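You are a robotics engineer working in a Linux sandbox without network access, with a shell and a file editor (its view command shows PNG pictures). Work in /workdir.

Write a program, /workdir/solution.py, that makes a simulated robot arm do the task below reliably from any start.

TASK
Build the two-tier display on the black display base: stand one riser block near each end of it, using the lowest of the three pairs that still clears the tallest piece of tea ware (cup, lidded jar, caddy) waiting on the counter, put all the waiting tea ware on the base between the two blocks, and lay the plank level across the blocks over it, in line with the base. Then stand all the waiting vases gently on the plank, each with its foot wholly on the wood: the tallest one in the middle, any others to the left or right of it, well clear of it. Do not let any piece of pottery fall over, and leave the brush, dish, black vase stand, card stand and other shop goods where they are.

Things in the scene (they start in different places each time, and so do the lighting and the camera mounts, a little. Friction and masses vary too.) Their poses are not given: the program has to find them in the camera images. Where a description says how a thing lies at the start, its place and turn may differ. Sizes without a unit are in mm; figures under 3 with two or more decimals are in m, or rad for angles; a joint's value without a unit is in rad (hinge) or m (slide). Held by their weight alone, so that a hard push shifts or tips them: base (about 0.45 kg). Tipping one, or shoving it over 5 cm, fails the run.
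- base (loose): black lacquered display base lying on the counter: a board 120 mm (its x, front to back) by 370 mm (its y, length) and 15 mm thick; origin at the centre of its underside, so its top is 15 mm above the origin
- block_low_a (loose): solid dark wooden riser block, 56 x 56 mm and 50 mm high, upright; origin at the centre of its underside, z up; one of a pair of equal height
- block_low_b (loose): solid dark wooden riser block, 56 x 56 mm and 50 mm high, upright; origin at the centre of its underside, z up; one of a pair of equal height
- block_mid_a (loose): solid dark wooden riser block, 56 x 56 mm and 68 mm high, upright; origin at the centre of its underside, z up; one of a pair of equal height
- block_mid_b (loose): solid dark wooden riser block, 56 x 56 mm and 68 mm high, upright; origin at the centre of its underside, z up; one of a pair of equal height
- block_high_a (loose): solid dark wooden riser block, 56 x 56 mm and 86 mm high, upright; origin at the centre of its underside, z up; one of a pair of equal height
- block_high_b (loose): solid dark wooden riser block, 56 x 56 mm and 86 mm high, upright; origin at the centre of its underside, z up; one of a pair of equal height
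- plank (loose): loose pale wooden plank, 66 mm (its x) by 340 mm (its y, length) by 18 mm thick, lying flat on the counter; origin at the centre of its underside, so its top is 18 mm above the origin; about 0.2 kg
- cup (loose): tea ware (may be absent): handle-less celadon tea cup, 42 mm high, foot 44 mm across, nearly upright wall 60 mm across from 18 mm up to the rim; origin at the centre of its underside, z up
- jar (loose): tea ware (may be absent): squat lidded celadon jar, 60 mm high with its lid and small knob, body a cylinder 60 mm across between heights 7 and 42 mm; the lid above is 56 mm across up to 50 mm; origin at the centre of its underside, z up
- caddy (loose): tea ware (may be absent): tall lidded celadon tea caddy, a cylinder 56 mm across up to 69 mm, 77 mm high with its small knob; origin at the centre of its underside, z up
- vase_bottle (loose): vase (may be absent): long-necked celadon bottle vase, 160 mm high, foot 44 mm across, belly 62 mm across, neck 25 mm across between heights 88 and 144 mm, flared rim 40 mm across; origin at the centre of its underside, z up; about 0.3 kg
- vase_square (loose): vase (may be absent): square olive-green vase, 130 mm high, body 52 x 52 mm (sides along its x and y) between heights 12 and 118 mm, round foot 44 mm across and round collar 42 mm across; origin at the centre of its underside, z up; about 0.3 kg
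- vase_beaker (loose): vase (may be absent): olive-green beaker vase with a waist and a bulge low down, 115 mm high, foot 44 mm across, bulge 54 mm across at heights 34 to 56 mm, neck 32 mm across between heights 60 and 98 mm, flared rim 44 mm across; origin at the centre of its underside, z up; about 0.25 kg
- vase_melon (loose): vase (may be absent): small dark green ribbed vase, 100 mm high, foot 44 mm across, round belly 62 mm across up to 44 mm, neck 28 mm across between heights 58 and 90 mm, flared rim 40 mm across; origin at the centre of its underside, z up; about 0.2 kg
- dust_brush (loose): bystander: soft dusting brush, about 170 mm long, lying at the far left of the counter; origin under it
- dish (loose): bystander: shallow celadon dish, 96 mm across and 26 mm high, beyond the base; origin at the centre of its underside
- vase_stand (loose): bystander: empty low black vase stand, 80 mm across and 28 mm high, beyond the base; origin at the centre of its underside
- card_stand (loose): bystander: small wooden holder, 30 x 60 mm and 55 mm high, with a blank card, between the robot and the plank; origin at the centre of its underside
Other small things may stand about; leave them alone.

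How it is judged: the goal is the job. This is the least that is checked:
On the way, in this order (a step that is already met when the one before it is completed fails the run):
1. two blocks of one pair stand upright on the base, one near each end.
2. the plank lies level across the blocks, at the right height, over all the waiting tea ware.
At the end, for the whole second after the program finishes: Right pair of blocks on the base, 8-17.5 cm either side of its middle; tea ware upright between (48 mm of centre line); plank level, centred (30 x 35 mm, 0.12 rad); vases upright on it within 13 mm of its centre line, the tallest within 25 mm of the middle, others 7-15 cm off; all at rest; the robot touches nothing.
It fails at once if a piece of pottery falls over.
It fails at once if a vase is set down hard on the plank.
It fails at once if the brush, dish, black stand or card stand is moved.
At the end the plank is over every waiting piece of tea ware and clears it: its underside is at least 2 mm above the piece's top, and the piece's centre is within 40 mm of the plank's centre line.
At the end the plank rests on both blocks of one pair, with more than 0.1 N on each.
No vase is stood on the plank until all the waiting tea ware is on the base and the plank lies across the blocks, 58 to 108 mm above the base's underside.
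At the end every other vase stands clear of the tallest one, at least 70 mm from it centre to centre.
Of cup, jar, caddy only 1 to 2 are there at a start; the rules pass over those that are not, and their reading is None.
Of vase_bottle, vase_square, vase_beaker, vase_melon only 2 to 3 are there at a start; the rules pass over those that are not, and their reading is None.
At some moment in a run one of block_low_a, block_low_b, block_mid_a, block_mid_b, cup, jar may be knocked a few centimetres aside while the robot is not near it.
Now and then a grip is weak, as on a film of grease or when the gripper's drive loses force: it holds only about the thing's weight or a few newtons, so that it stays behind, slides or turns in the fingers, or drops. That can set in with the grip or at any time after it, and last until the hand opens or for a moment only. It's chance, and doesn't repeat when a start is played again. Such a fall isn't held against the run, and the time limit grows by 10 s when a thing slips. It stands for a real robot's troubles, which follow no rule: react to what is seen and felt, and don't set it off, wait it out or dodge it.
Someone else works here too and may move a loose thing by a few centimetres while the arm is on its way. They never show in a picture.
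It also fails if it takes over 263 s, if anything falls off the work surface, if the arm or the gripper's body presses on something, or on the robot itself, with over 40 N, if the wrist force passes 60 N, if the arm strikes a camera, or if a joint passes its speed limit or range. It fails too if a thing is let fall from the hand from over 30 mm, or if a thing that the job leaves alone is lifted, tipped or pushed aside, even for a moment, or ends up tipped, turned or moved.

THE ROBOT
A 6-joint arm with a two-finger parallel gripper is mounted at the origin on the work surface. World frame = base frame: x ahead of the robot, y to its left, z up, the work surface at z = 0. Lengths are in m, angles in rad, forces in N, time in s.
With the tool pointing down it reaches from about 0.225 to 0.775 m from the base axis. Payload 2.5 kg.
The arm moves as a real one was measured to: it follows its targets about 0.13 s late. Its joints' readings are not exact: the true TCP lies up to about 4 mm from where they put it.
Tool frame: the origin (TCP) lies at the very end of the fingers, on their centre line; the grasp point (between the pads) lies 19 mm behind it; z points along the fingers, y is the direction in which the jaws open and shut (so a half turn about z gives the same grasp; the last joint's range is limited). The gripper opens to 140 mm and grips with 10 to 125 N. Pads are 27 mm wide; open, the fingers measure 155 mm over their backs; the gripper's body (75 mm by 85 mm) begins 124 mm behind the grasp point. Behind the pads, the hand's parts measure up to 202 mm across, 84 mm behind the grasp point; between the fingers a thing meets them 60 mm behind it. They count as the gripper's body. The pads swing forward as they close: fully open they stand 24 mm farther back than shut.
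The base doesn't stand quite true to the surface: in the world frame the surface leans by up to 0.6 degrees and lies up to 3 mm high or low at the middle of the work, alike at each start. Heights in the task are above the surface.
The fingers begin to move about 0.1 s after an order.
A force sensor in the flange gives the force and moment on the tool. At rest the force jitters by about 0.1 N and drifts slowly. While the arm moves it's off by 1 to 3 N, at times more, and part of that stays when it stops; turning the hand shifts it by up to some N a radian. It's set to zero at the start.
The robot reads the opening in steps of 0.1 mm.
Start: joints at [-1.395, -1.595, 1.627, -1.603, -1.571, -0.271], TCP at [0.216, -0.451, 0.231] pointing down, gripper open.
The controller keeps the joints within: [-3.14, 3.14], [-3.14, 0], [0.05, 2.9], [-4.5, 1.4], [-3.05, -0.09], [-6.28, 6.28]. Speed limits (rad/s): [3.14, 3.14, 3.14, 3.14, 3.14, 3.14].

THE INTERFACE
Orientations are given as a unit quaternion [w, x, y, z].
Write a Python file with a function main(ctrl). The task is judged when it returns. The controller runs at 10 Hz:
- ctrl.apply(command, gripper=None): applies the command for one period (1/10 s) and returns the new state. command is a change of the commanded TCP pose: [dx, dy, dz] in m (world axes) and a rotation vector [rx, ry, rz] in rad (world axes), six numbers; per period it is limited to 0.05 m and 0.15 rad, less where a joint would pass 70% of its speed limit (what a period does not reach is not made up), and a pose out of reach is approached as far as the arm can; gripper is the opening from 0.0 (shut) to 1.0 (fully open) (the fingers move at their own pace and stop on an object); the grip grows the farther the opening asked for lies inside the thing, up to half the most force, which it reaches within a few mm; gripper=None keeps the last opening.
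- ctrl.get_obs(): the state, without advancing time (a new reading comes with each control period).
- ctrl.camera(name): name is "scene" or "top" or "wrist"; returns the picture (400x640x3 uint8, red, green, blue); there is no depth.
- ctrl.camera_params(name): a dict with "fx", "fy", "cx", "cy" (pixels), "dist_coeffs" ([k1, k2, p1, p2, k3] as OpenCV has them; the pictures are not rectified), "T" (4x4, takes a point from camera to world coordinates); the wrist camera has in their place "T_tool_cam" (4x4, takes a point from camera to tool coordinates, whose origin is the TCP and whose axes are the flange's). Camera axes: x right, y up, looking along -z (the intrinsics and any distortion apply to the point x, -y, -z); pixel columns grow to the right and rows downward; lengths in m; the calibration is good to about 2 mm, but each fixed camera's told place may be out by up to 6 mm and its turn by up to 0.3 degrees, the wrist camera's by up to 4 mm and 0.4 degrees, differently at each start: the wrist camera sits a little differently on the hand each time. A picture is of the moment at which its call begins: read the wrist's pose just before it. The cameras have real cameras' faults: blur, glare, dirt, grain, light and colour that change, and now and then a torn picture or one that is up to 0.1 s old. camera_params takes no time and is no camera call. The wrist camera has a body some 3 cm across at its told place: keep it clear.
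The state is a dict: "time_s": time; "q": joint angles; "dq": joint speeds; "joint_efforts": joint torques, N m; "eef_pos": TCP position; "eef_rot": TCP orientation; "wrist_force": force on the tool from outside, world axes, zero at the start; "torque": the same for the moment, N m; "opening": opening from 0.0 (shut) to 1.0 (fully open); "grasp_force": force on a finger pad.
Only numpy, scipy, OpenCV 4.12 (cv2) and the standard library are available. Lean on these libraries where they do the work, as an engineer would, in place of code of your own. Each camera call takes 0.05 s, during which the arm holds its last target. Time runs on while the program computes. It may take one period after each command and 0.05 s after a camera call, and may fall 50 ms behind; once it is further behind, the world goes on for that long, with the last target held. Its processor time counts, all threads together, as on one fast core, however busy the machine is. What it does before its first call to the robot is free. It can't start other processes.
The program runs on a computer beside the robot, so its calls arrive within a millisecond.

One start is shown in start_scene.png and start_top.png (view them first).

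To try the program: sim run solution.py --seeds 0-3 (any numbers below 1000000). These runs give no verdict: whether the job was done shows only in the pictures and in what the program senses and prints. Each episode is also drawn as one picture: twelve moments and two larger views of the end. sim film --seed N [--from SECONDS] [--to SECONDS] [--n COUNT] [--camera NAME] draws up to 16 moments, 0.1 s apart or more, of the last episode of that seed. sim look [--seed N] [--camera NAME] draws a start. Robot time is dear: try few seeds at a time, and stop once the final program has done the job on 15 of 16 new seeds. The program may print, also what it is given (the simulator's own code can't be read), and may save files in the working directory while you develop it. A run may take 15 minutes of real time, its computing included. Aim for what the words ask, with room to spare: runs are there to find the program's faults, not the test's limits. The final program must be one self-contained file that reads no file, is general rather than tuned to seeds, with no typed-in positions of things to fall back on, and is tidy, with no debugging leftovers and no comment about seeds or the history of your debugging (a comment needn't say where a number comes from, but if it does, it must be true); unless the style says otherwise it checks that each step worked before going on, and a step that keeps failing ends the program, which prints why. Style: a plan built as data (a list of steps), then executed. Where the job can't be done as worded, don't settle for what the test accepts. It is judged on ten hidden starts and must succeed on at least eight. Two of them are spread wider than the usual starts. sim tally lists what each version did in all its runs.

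View /workdir/start_scene.png

View /workdir/start_top.png

```bash
cd /workdir; ls -la; sim --help; sim run --help; sim look --help; sim film --help; nproc; python3 -V
```

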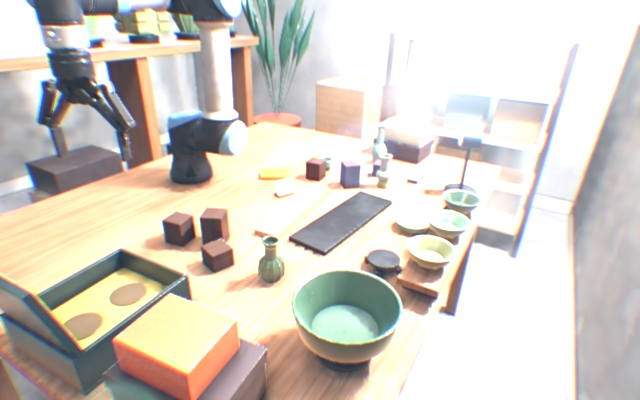

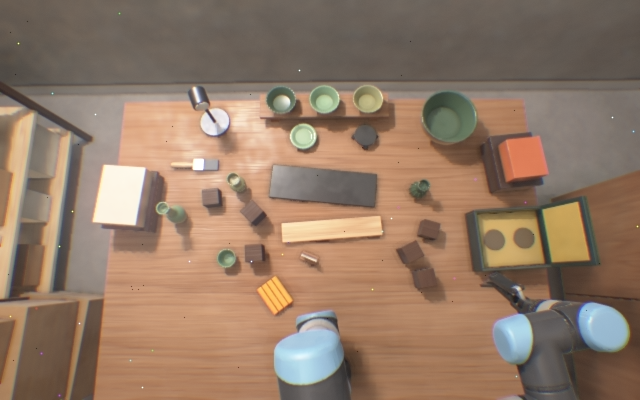

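```text
total 532
drwxr-xr-x  3 agent agent   4096 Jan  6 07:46 .
drwxr-xr-x 23 root  root    4096 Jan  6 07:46 ..
drwxr-xr-x  2 agent agent   4096 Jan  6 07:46 pics
-rw-r--r--  1 agent agent 251168 Jan  1  1970 start_scene.png
-rw-r--r--  1 agent agent 277933 Jan  1  1970 start_top.png
usage: sim [-h] {run,look,film,tally} ...

positional arguments:
  {run,look,film,tally}

options:
  -h, --help            show this help message and exit
usage: sim run [-h] [--seeds SEEDS] [--film] program

positional arguments:
  program

options:
  -h, --help     show this help message and exit
  --seeds SEEDS
  --film
usage: sim look [-h] [--seed SEED] [--camera CAMERA]

options:
  -h, --help       show this help message and exit
  --seed SEED
  --camera CAMERA
usage: sim film [-h] [--seed SEED] [--from START] [--to STOP] [--n N]
                [--camera CAMERA]

options:
  -h, --help       show this help message and exit
  --seed SEED
  --from START
  --to STOP
  --n N
  --camera CAMERA
4
Python 3.13.15
```

```bash
cd /workdir; for s in 0 1 2 3 4 5 6 7; do sim look --seed $s --camera top; done; sim look --seed 0 --camera wrist; ls pics; sim tally
cat > probe.py <<'E'
import numpy as np, cv2
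def main(ctrl):
    np.set_printoptions(precision=4, suppress=True)
    print(ctrl.get_obs())
    for c in ("scene","top","wrist"):
        print(c, ctrl.camera_params(c))
E
sim run probe.py --seeds 0-1; python3 -c "import cv2, scipy, numpy; print(cv2.__version__, scipy.__version__)"; pip list 2>/dev/null
```

```text
picture: /workdir/pics/look_1.png
picture: /workdir/pics/look_2.png
picture: /workdir/pics/look_3.png
picture: /workdir/pics/look_4.png
picture: /workdir/pics/look_5.png
picture: /workdir/pics/look_6.png
picture: /workdir/pics/look_7.png
picture: /workdir/pics/look_8.png
picture: /workdir/pics/look_9.png
look_1.png
look_2.png
look_3.png
look_4.png
look_5.png
look_6.png
look_7.png
look_8.png
look_9.png
no runs yet
seed 0: ran (1.3 s)
  peaks (forces smoothed over 0.04 s; joint_speed as a share of its limit): {'wrist_N': 0.02, 'joint_speed': 0.0}
  printed:
    {'time_s': 0.0, 'q': array([-1.3953, -1.5945,  1.6273, -1.6035, -1.5708, -0.2714]), 'dq': array([ 0.0021, -0.001 , -0.0036, -0.0016, -0.003 , -0.0001]), 'joint_efforts': array([ -0.0569, -22.391 , -23.6846,  -2.7035,  -0.0298,   0.0268]), 'eef_pos': array([ 0.216 , -0.4509,  0.2312]), 'eef_rot': array([-0.    ,  0.8462, -0.5329, -0.    ]), 'wrist_force': array([0., 0., 0.]), 'torque': array([-0.0001, -0.0009,  0.0006]), 'grasp_force': 0.0, 'opening': 0.9999428571428571}
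    scene {'fx': 390.11, 'fy': 389.63, 'cx': 318.37, 'cy': 201.48, 'dist_coeffs': array([-0.0535,  0.0622,  0.    ,  0.0009, -0.0204]), 'T': array([[ 0.8854, -0.2296,  0.4042,  1.0158],
           [ 0.4648,  0.427 , -0.7756, -0.8838],
           [ 0.0055,  0.8746,  0.4848,  0.5986],
           [ 0.    ,  0.    ,  0.    ,  1.    ]])}
    top {'fx': 362.55, 'fy': 362.05, 'cx': 317.875, 'cy': 199.63333333333333, 'dist_coeffs': array([-0.0553,  0.0612, -0.0003,  0.0012, -0.0208]), 'T': array([[-0.0244,  0.9772, -0.2111,  0.2942],
           [-0.9997, -0.0246,  0.0018,  0.012 ],
           [-0.0034,  0.2111,  0.9775,  1.2357],
           [ 0.    ,  0.    ,  0.    ,  1.    ]])}
    wrist {'fx': 393.79, 'fy': 393.35, 'cx': 323.54, 'cy': 202.65, 'dist_coeffs': array([-0.0515,  0.0548, -0.    ,  0.0002, -0.0177]), 'T_tool_cam': array([[-0.001 ,  0.9704,  0.2414,  0.0804],
           [ 1.    ,  0.0008,  0.0006,  0.0017],
           [ 0.0004,  0.2414, -0.9704, -0.2241],
           [ 0.    ,  0.    ,  0.    ,  1.    ]])}
seed 1: ran (1.3 s)
  peaks (forces smoothed over 0.04 s; joint_speed as a share of its limit): {'wrist_N': 0.02, 'joint_speed': 0.0}
  printed:
    {'time_s': 0.0, 'q': array([-1.3953, -1.5945,  1.6272, -1.6035, -1.5708, -0.2713]), 'dq': array([-0.0005,  0.0008, -0.0031, -0.0002,  0.0042,  0.0032]), 'joint_efforts': array([ -0.0424, -22.4788, -23.6515,  -2.6936,   0.0442,   0.0624]), 'eef_pos': array([ 0.2161, -0.4509,  0.2312]), 'eef_rot': array([-0.    ,  0.8462, -0.5329,  0.    ]), 'wrist_force': array([0., 0., 0.]), 'torque': array([0.0109, 0.0073, 0.0041]), 'grasp_force': 0.0, 'opening': 0.9999428571428571}
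    scene {'fx': 390.11, 'fy': 389.63, 'cx': 318.37, 'cy': 201.48, 'dist_coeffs': array([-0.0535,  0.0622,  0.    ,  0.0009, -0.0204]), 'T': array([[ 0.888 , -0.2183,  0.4048,  1.0188],
           [ 0.4597,  0.397 , -0.7944, -0.9052],
           [ 0.0127,  0.8915,  0.4528,  0.5602],
           [ 0.    ,  0.    ,  0.    ,  1.    ]])}
    top {'fx': 362.55, 'fy': 362.05, 'cx': 317.875, 'cy': 199.63333333333333, 'dist_coeffs': array([-0.0553,  0.0612, -0.0003,  0.0012, -0.0208]), 'T': array([[-0.0388,  0.9751, -0.2183,  0.2766],
           [-0.9992, -0.0402, -0.0021,  0.0225],
           [-0.0108,  0.2181,  0.9759,  1.2567],
           [ 0.    ,  0.    ,  0.    ,  1.    ]])}
    wrist {'fx': 393.79, 'fy': 393.35, 'cx': 323.54, 'cy': 202.65, 'dist_coeffs': array([-0.0515,  0.0548, -0.    ,  0.0002, -0.0177]), 'T_tool_cam': array([[-0.001 ,  0.9704,  0.2414,  0.0804],
           [ 1.    ,  0.0008,  0.0006,  0.0017],
           [ 0.0004,  0.2414, -0.9704, -0.2241],
           [ 0.    ,  0.    ,  0.    ,  1.    ]])}
2 run
4.12.0 1.16.1
```

```bash
cd /workdir; python3 -c "
import cv2,numpy as np
ims=[cv2.imread(f'pics/look_{i}.png') for i in range(1,10)]
print([i.shape for i in ims])
c=[cv2.resize(i[70:340,110:530],None,fx=2,fy=2,interpolation=cv2.INTER_CUBIC) for i in ims[:8]]
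cv2.imwrite('m1.png',np.vstack([np.hstack(c[0:2]),np.hstack(c[2:4])]))
cv2.imwrite('m2.png',np.vstack([np.hstack(c[4:6]),np.hstack(c[6:8])]))
"
```

View /workdir/m1.png

View /workdir/m2.png

View /workdir/pics/look_9.png

```text
[(400, 640, 3), (400, 640, 3), (400, 640, 3), (400, 640, 3), (400, 640, 3), (400, 640, 3), (400, 640, 3), (400, 640, 3), (400, 640, 3)]
```

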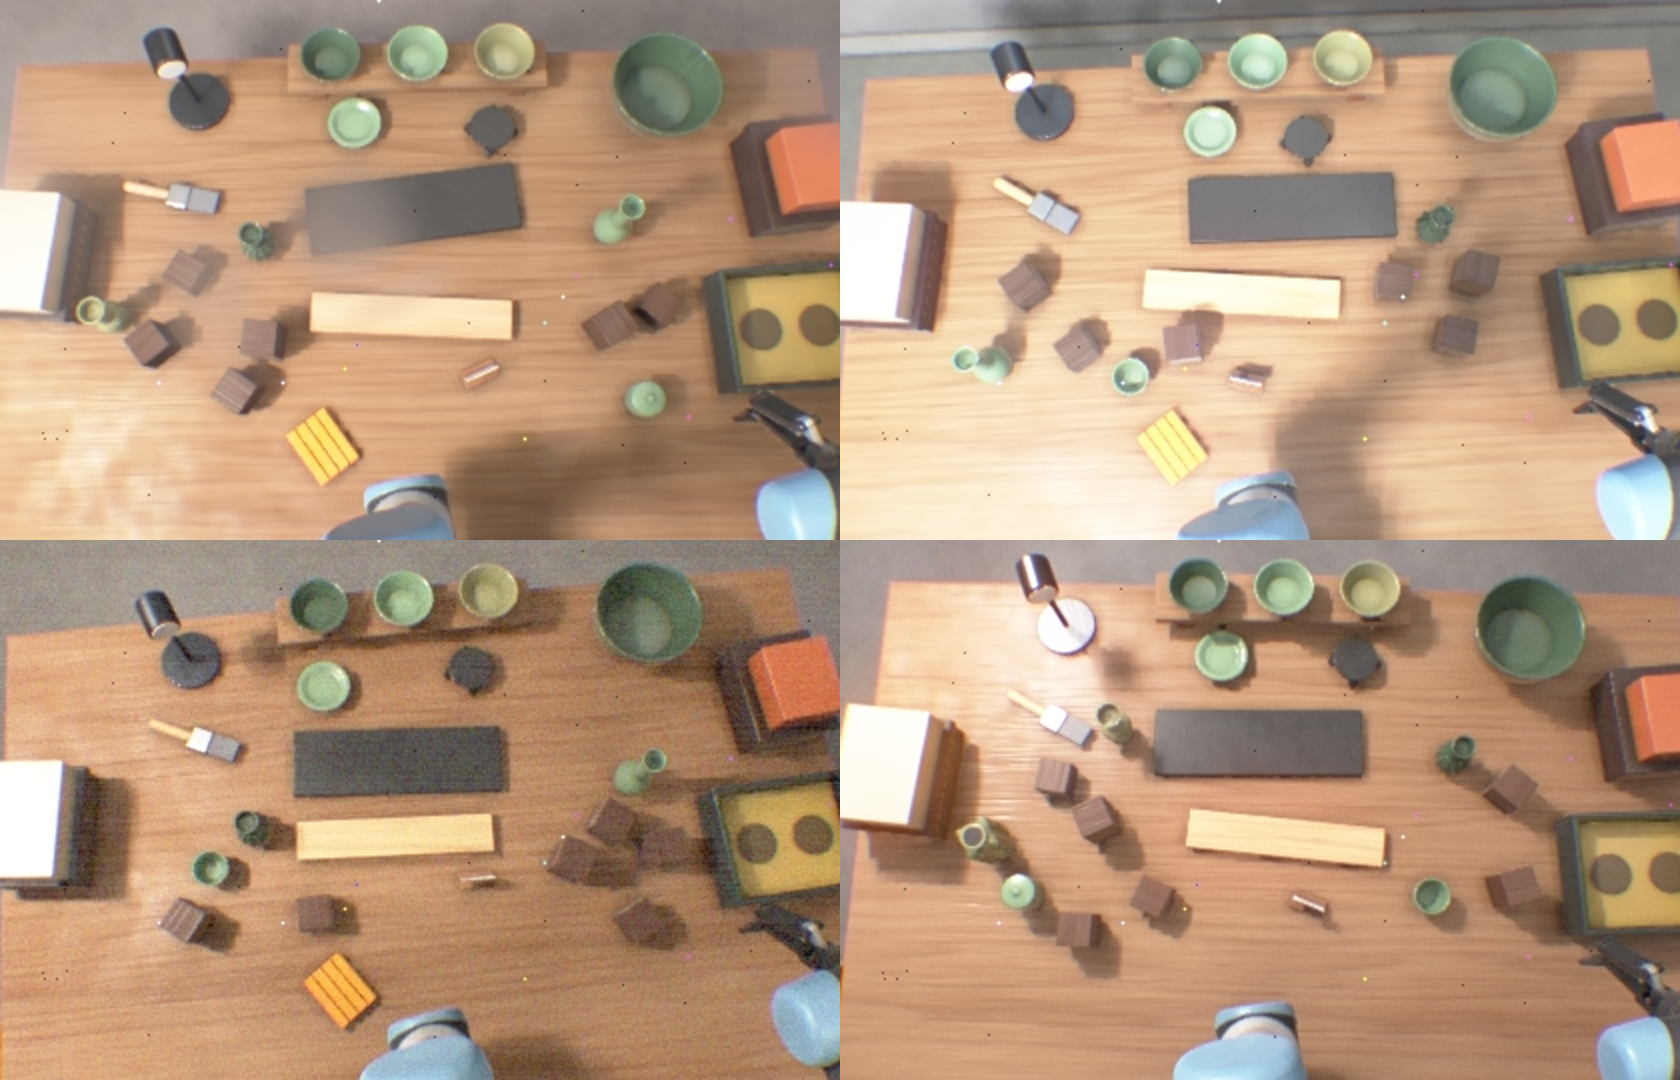

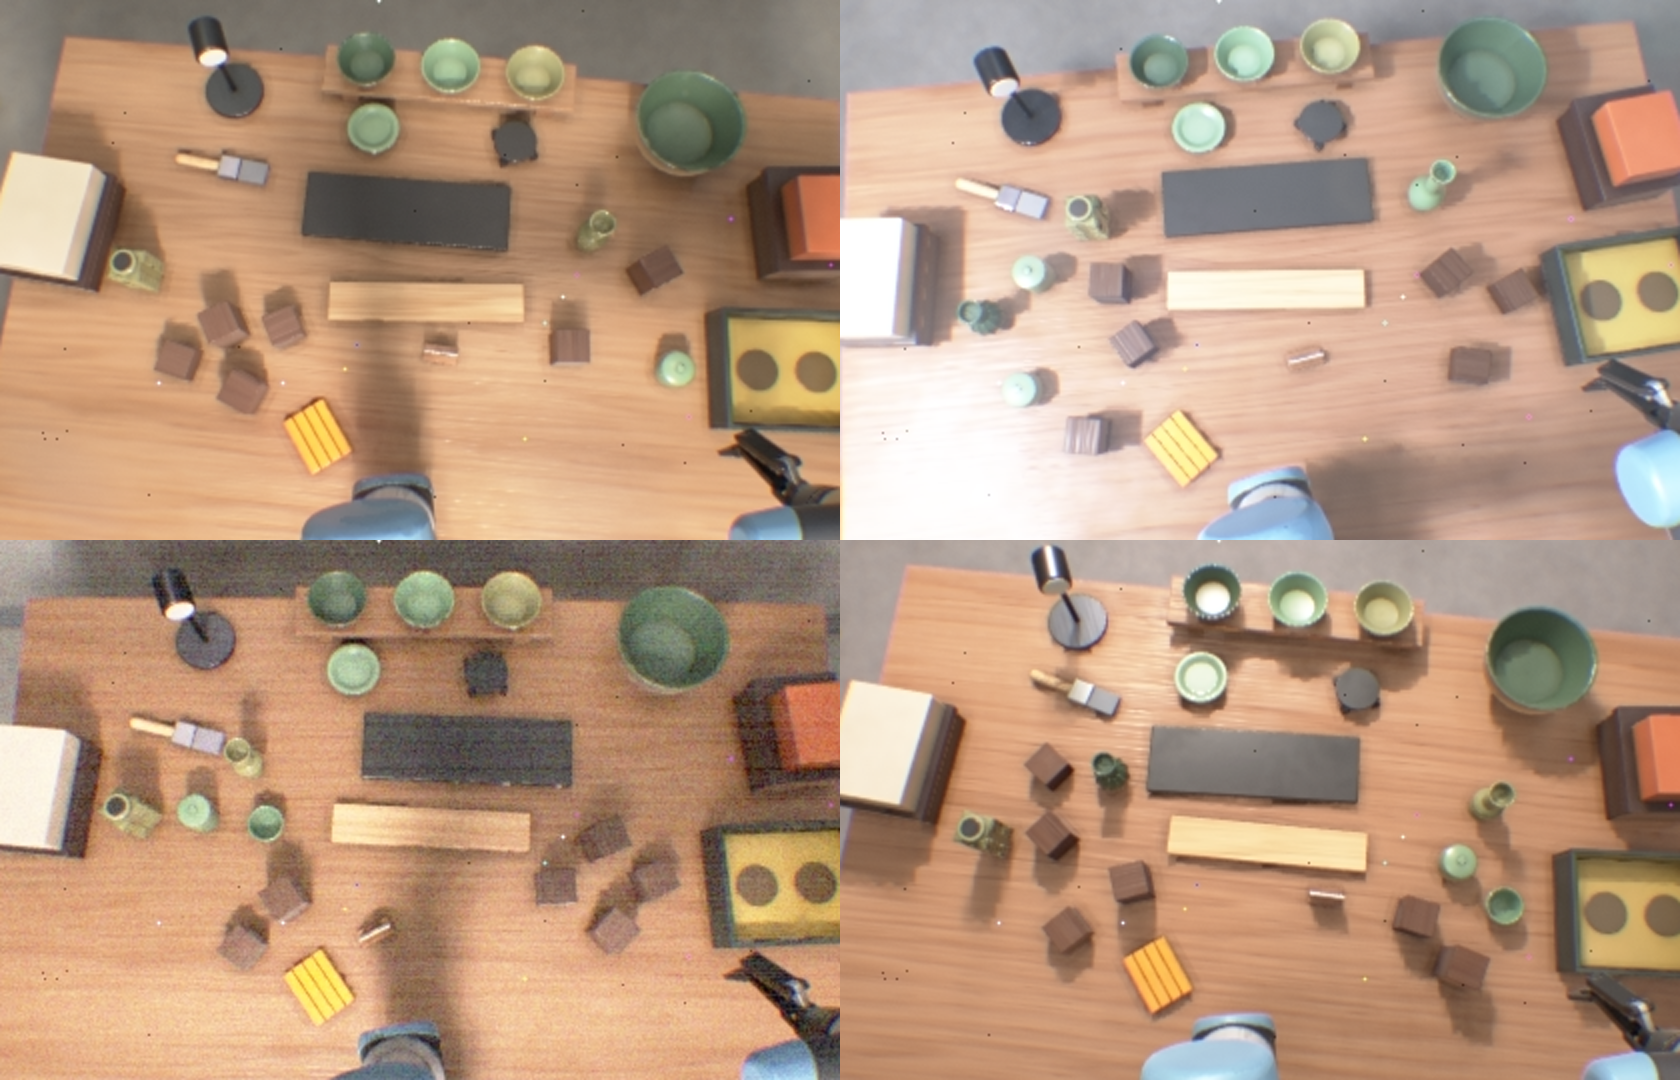

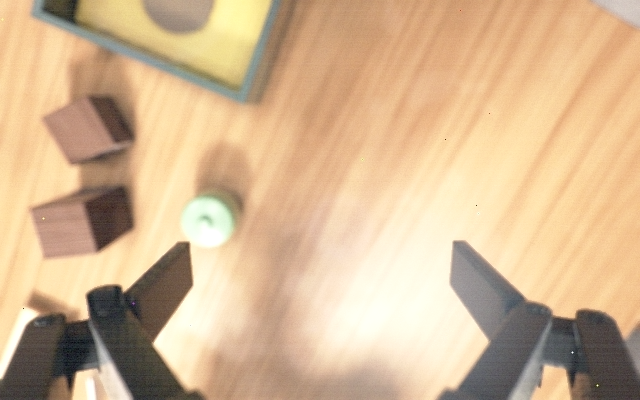

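```bash
cd /workdir; mkdir -p data; cat > collect.py <<'E'
import numpy as np, cv2, pickle, os, time
from scipy.spatial.transform import Rotation as Rot
def down(yaw): return Rot.from_euler('z',yaw)*Rot.from_euler('x',np.pi)
def main(ctrl):
    np.set_printoptions(precision=4, suppress=True)
    o=ctrl.get_obs(); P=o['eef_pos'].copy(); R=Rot.from_quat(o['eef_rot'],scalar_first=True)
    yaw=np.arctan2(*R.as_matrix()[1::-1,0])
    rec={'params':{c:ctrl.camera_params(c) for c in('scene','top','wrist')},'top':ctrl.camera('top'),'scene':ctrl.camera('scene'),'views':[]}
    def go(p,y):
        nonlocal P,R,yaw
        p=np.array(p);p0=P.copy();y0=yaw
        n=int(np.ceil(max(np.linalg.norm(p-P)/0.045*1.57,abs(y-yaw)/0.14*1.57,5)))
        for i in range(1,n+1):
            s=(1-np.cos(np.pi*i/n))/2
            q=p0+(p-p0)*s; r=down(y0+(y-y0)*s)
            o=ctrl.apply(np.r_[q-P,(r*R.inv()).as_rotvec()]);P=q;R=r
        yaw=y; e=[]
        for i in range(5):
            o=ctrl.apply(np.zeros(6)); e.append(np.linalg.norm(o['eef_pos']-P)*1e3)
        print(round(o['time_s'],1),np.round(e,2),o['wrist_force'],(Rot.from_quat(o['eef_rot'],scalar_first=True)*R.inv()).as_rotvec())
        rec['views'].append((ctrl.get_obs(),ctrl.camera('wrist')))
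    for az,r,dy in [(-55,.52,0),(-35,.58,0),(-15,.55,0),(15,.55,0),(35,.58,0),(55,.52,0),(40,.42,60),(0,.5,90),(-40,.42,90)]:
        a=np.radians(az); go([r*np.cos(a),r*np.sin(a),.26],a+np.radians(dy))
    k=len(os.listdir('data'))
    pickle.dump(rec,open(f'data/s{k}.pkl','wb')); print(k)
E
sim run collect.py --seeds 0; ls data pics
python3 -c "
import pickle,cv2,numpy as np
r=pickle.load(open('data/s0.pkl','rb'))
v=[i[...,::-1] for o,i in r['views']]
cv2.imwrite('m1.png',np.vstack([np.hstack(v[i:i+3]) for i in (0,3,6)]))"
```

View /workdir/m1.png

```text
seed 0: ran (13.95 s)
  peaks (forces smoothed over 0.04 s; joint_speed as a share of its limit): {'wrist_N': 2.08, 'joint_speed': 0.58}
  printed:
    1.1 [4.76 1.05 0.19 0.08 0.06] [-1.141   0.1692 -0.191 ] [-0.0001  0.     -0.    ]
    2.4 [5.87 1.26 0.24 0.04 0.03] [-3.9949  0.0758 -1.0076] [ 0.     -0.0001 -0.    ]
    3.6 [5.71 1.22 0.3  0.08 0.02] [-5.9956 -1.1751 -0.3038] [-0.  0. -0.]
    5.2 [4.23 0.91 0.21 0.07 0.04] [-7.1071 -3.7815 -0.8052] [ 0.     -0.0001 -0.0001]
    6.4 [5.8  1.24 0.27 0.09 0.03] [-6.5053 -5.7059 -0.8078] [ 0.     -0.0001 -0.0001]
    7.7 [5.78 1.31 0.27 0.07 0.05] [-5.6227 -7.6638 -0.5094] [ 0.     -0.     -0.0001]
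    9.1 [2.92 0.62 0.14 0.05 0.06] [-4.3126 -9.9873 -0.2003] [ 0.     -0.0001 -0.0001]
    10.8 [3.41 0.71 0.15 0.04 0.02] [-5.0116 -9.4946  0.1096] [ 0.  0. -0.]
    12.6 [3.45 0.75 0.17 0.07 0.02] [-6.6357 -5.8766  0.0836] [ 0.0001 -0.0001 -0.    ]
    0
seed 0 drawn, picture: /workdir/pics/film_3_0.png
1 run
data:
s0.pkl

pics:
film_3_0.png
look_1.png
look_2.png
look_3.png
look_4.png
look_5.png
look_6.png
look_7.png
look_8.png
look_9.png
```

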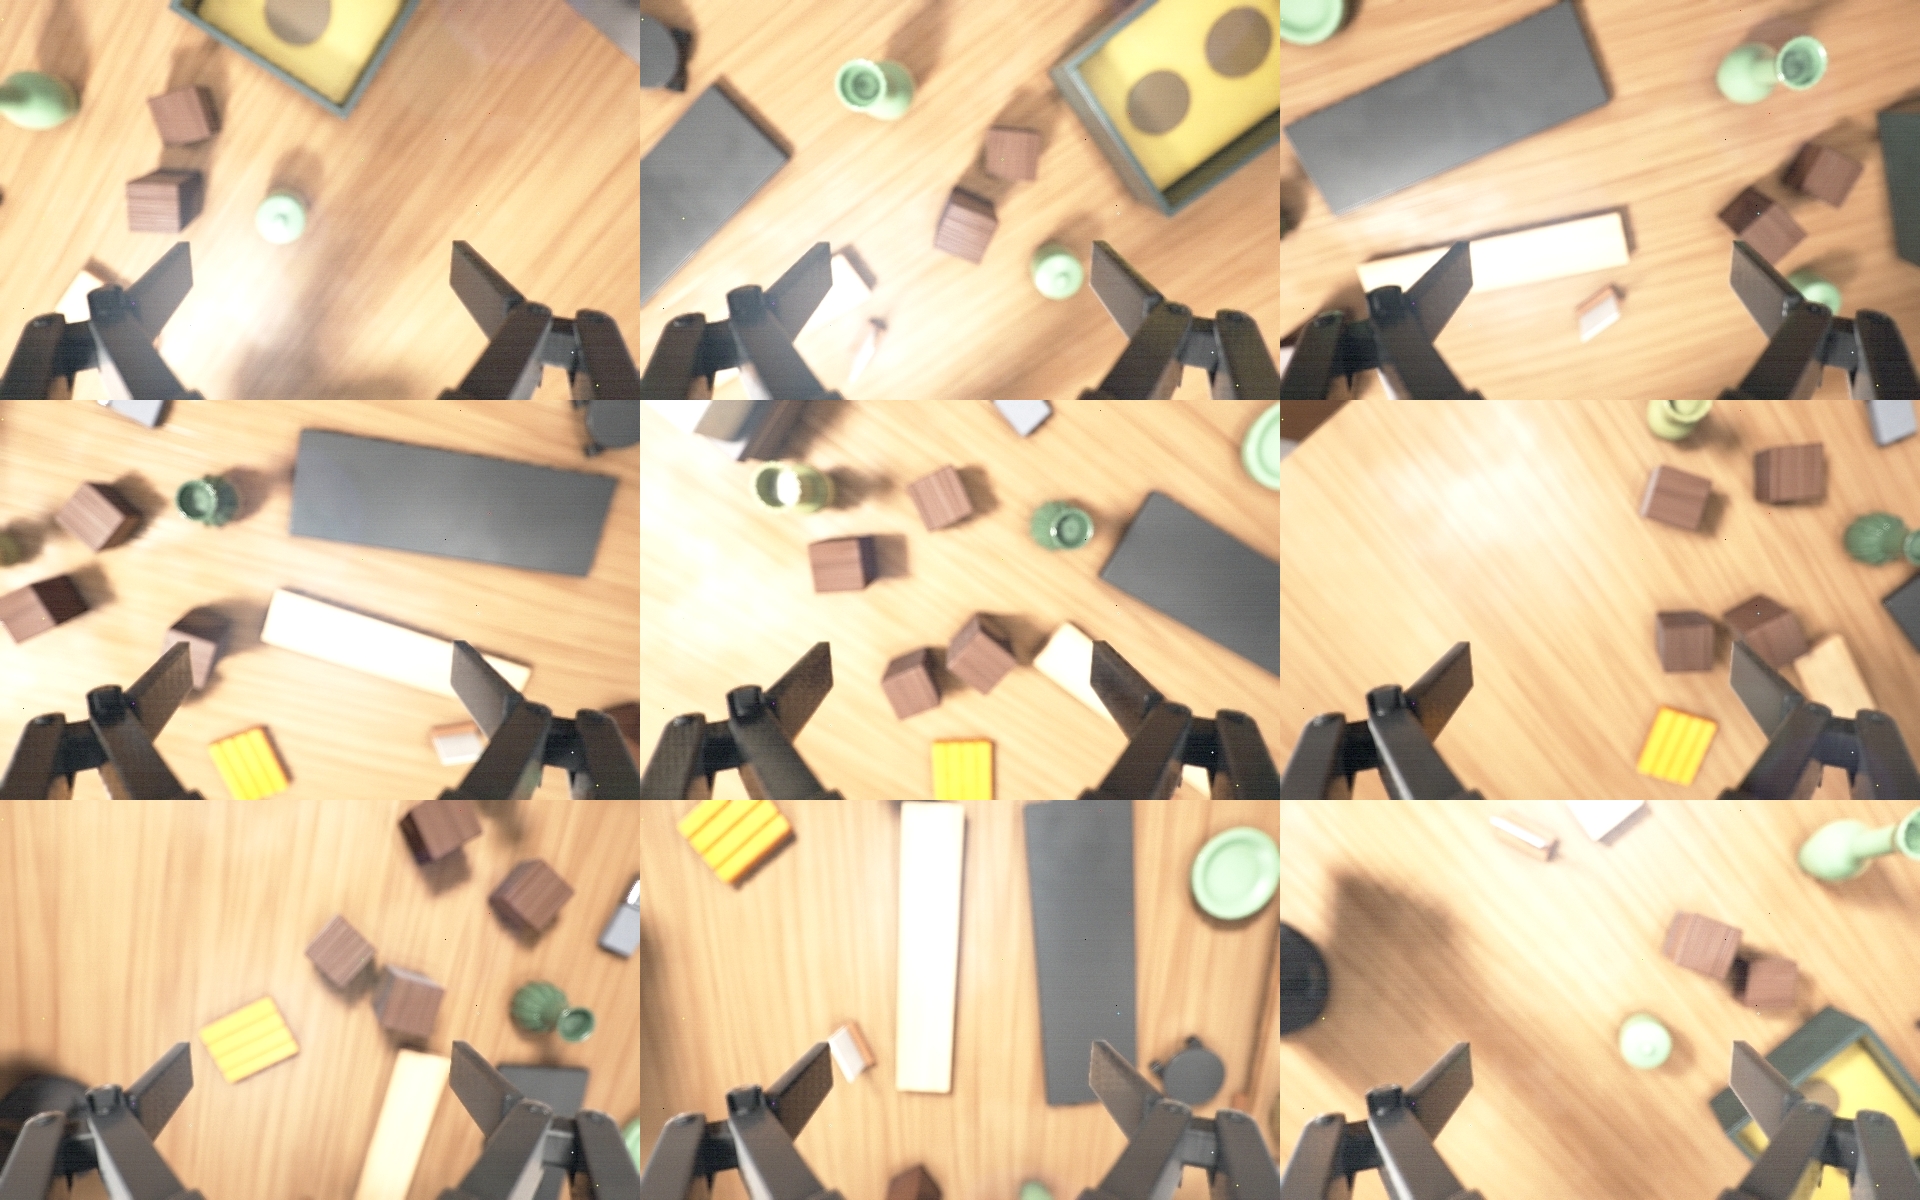

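```bash
cd /workdir; python3 - <<'E'
s=open('collect.py').read()
s=s.replace("[(-55,.52,0),(-35,.58,0),(-15,.55,0),(15,.55,0),(35,.58,0),(55,.52,0),(40,.42,60),(0,.5,90),(-40,.42,90)]","[(-48,.50,0),(-30,.60,0),(-11,.56,0),(11,.56,0),(30,.60,0),(48,.50,0),(32,.47,55),(0,.52,90),(-28,.42,-10),(-30,.50,-60)]")
s=s.replace("        print(round(o","        0 and print(round(o").replace("range(5)","range(3)")
s=s.replace("k=len(os.listdir('data'))","k=int(time.time()*1000)%10**9")
open('collect.py','w').write(s)
E
mv data/s0.pkl data/s00.pkl; for s in 1 2 3 4 5 6 7 8 9 10 11; do sim run collect.py --seeds $s >/dev/null; f=$(ls -t data/* | head -1); mv $f data/s$(printf %02d $s).pkl; done; ls data
cat > mont.py <<'E'
import pickle,cv2,numpy as np
rows=[]
for k in range(1,12):
    r=pickle.load(open(f'data/s{k:02d}.pkl','rb'))
    rows.append(np.hstack([r['views'][i][1][...,::-1] for i in (1,4,7)]))
cv2.imwrite('m1.png',np.vstack(rows[:4]));cv2.imwrite('m2.png',np.vstack(rows[4:8]));cv2.imwrite('m3.png',np.vstack(rows[8:]))
E
python3 mont.py
```

View /workdir/m1.png

View /workdir/m2.png

View /workdir/m3.png

```text
s00.pkl
s01.pkl
s02.pkl
s03.pkl
s04.pkl
s05.pkl
s06.pkl
s07.pkl
s08.pkl
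s09.pkl
s10.pkl
s11.pkl
```

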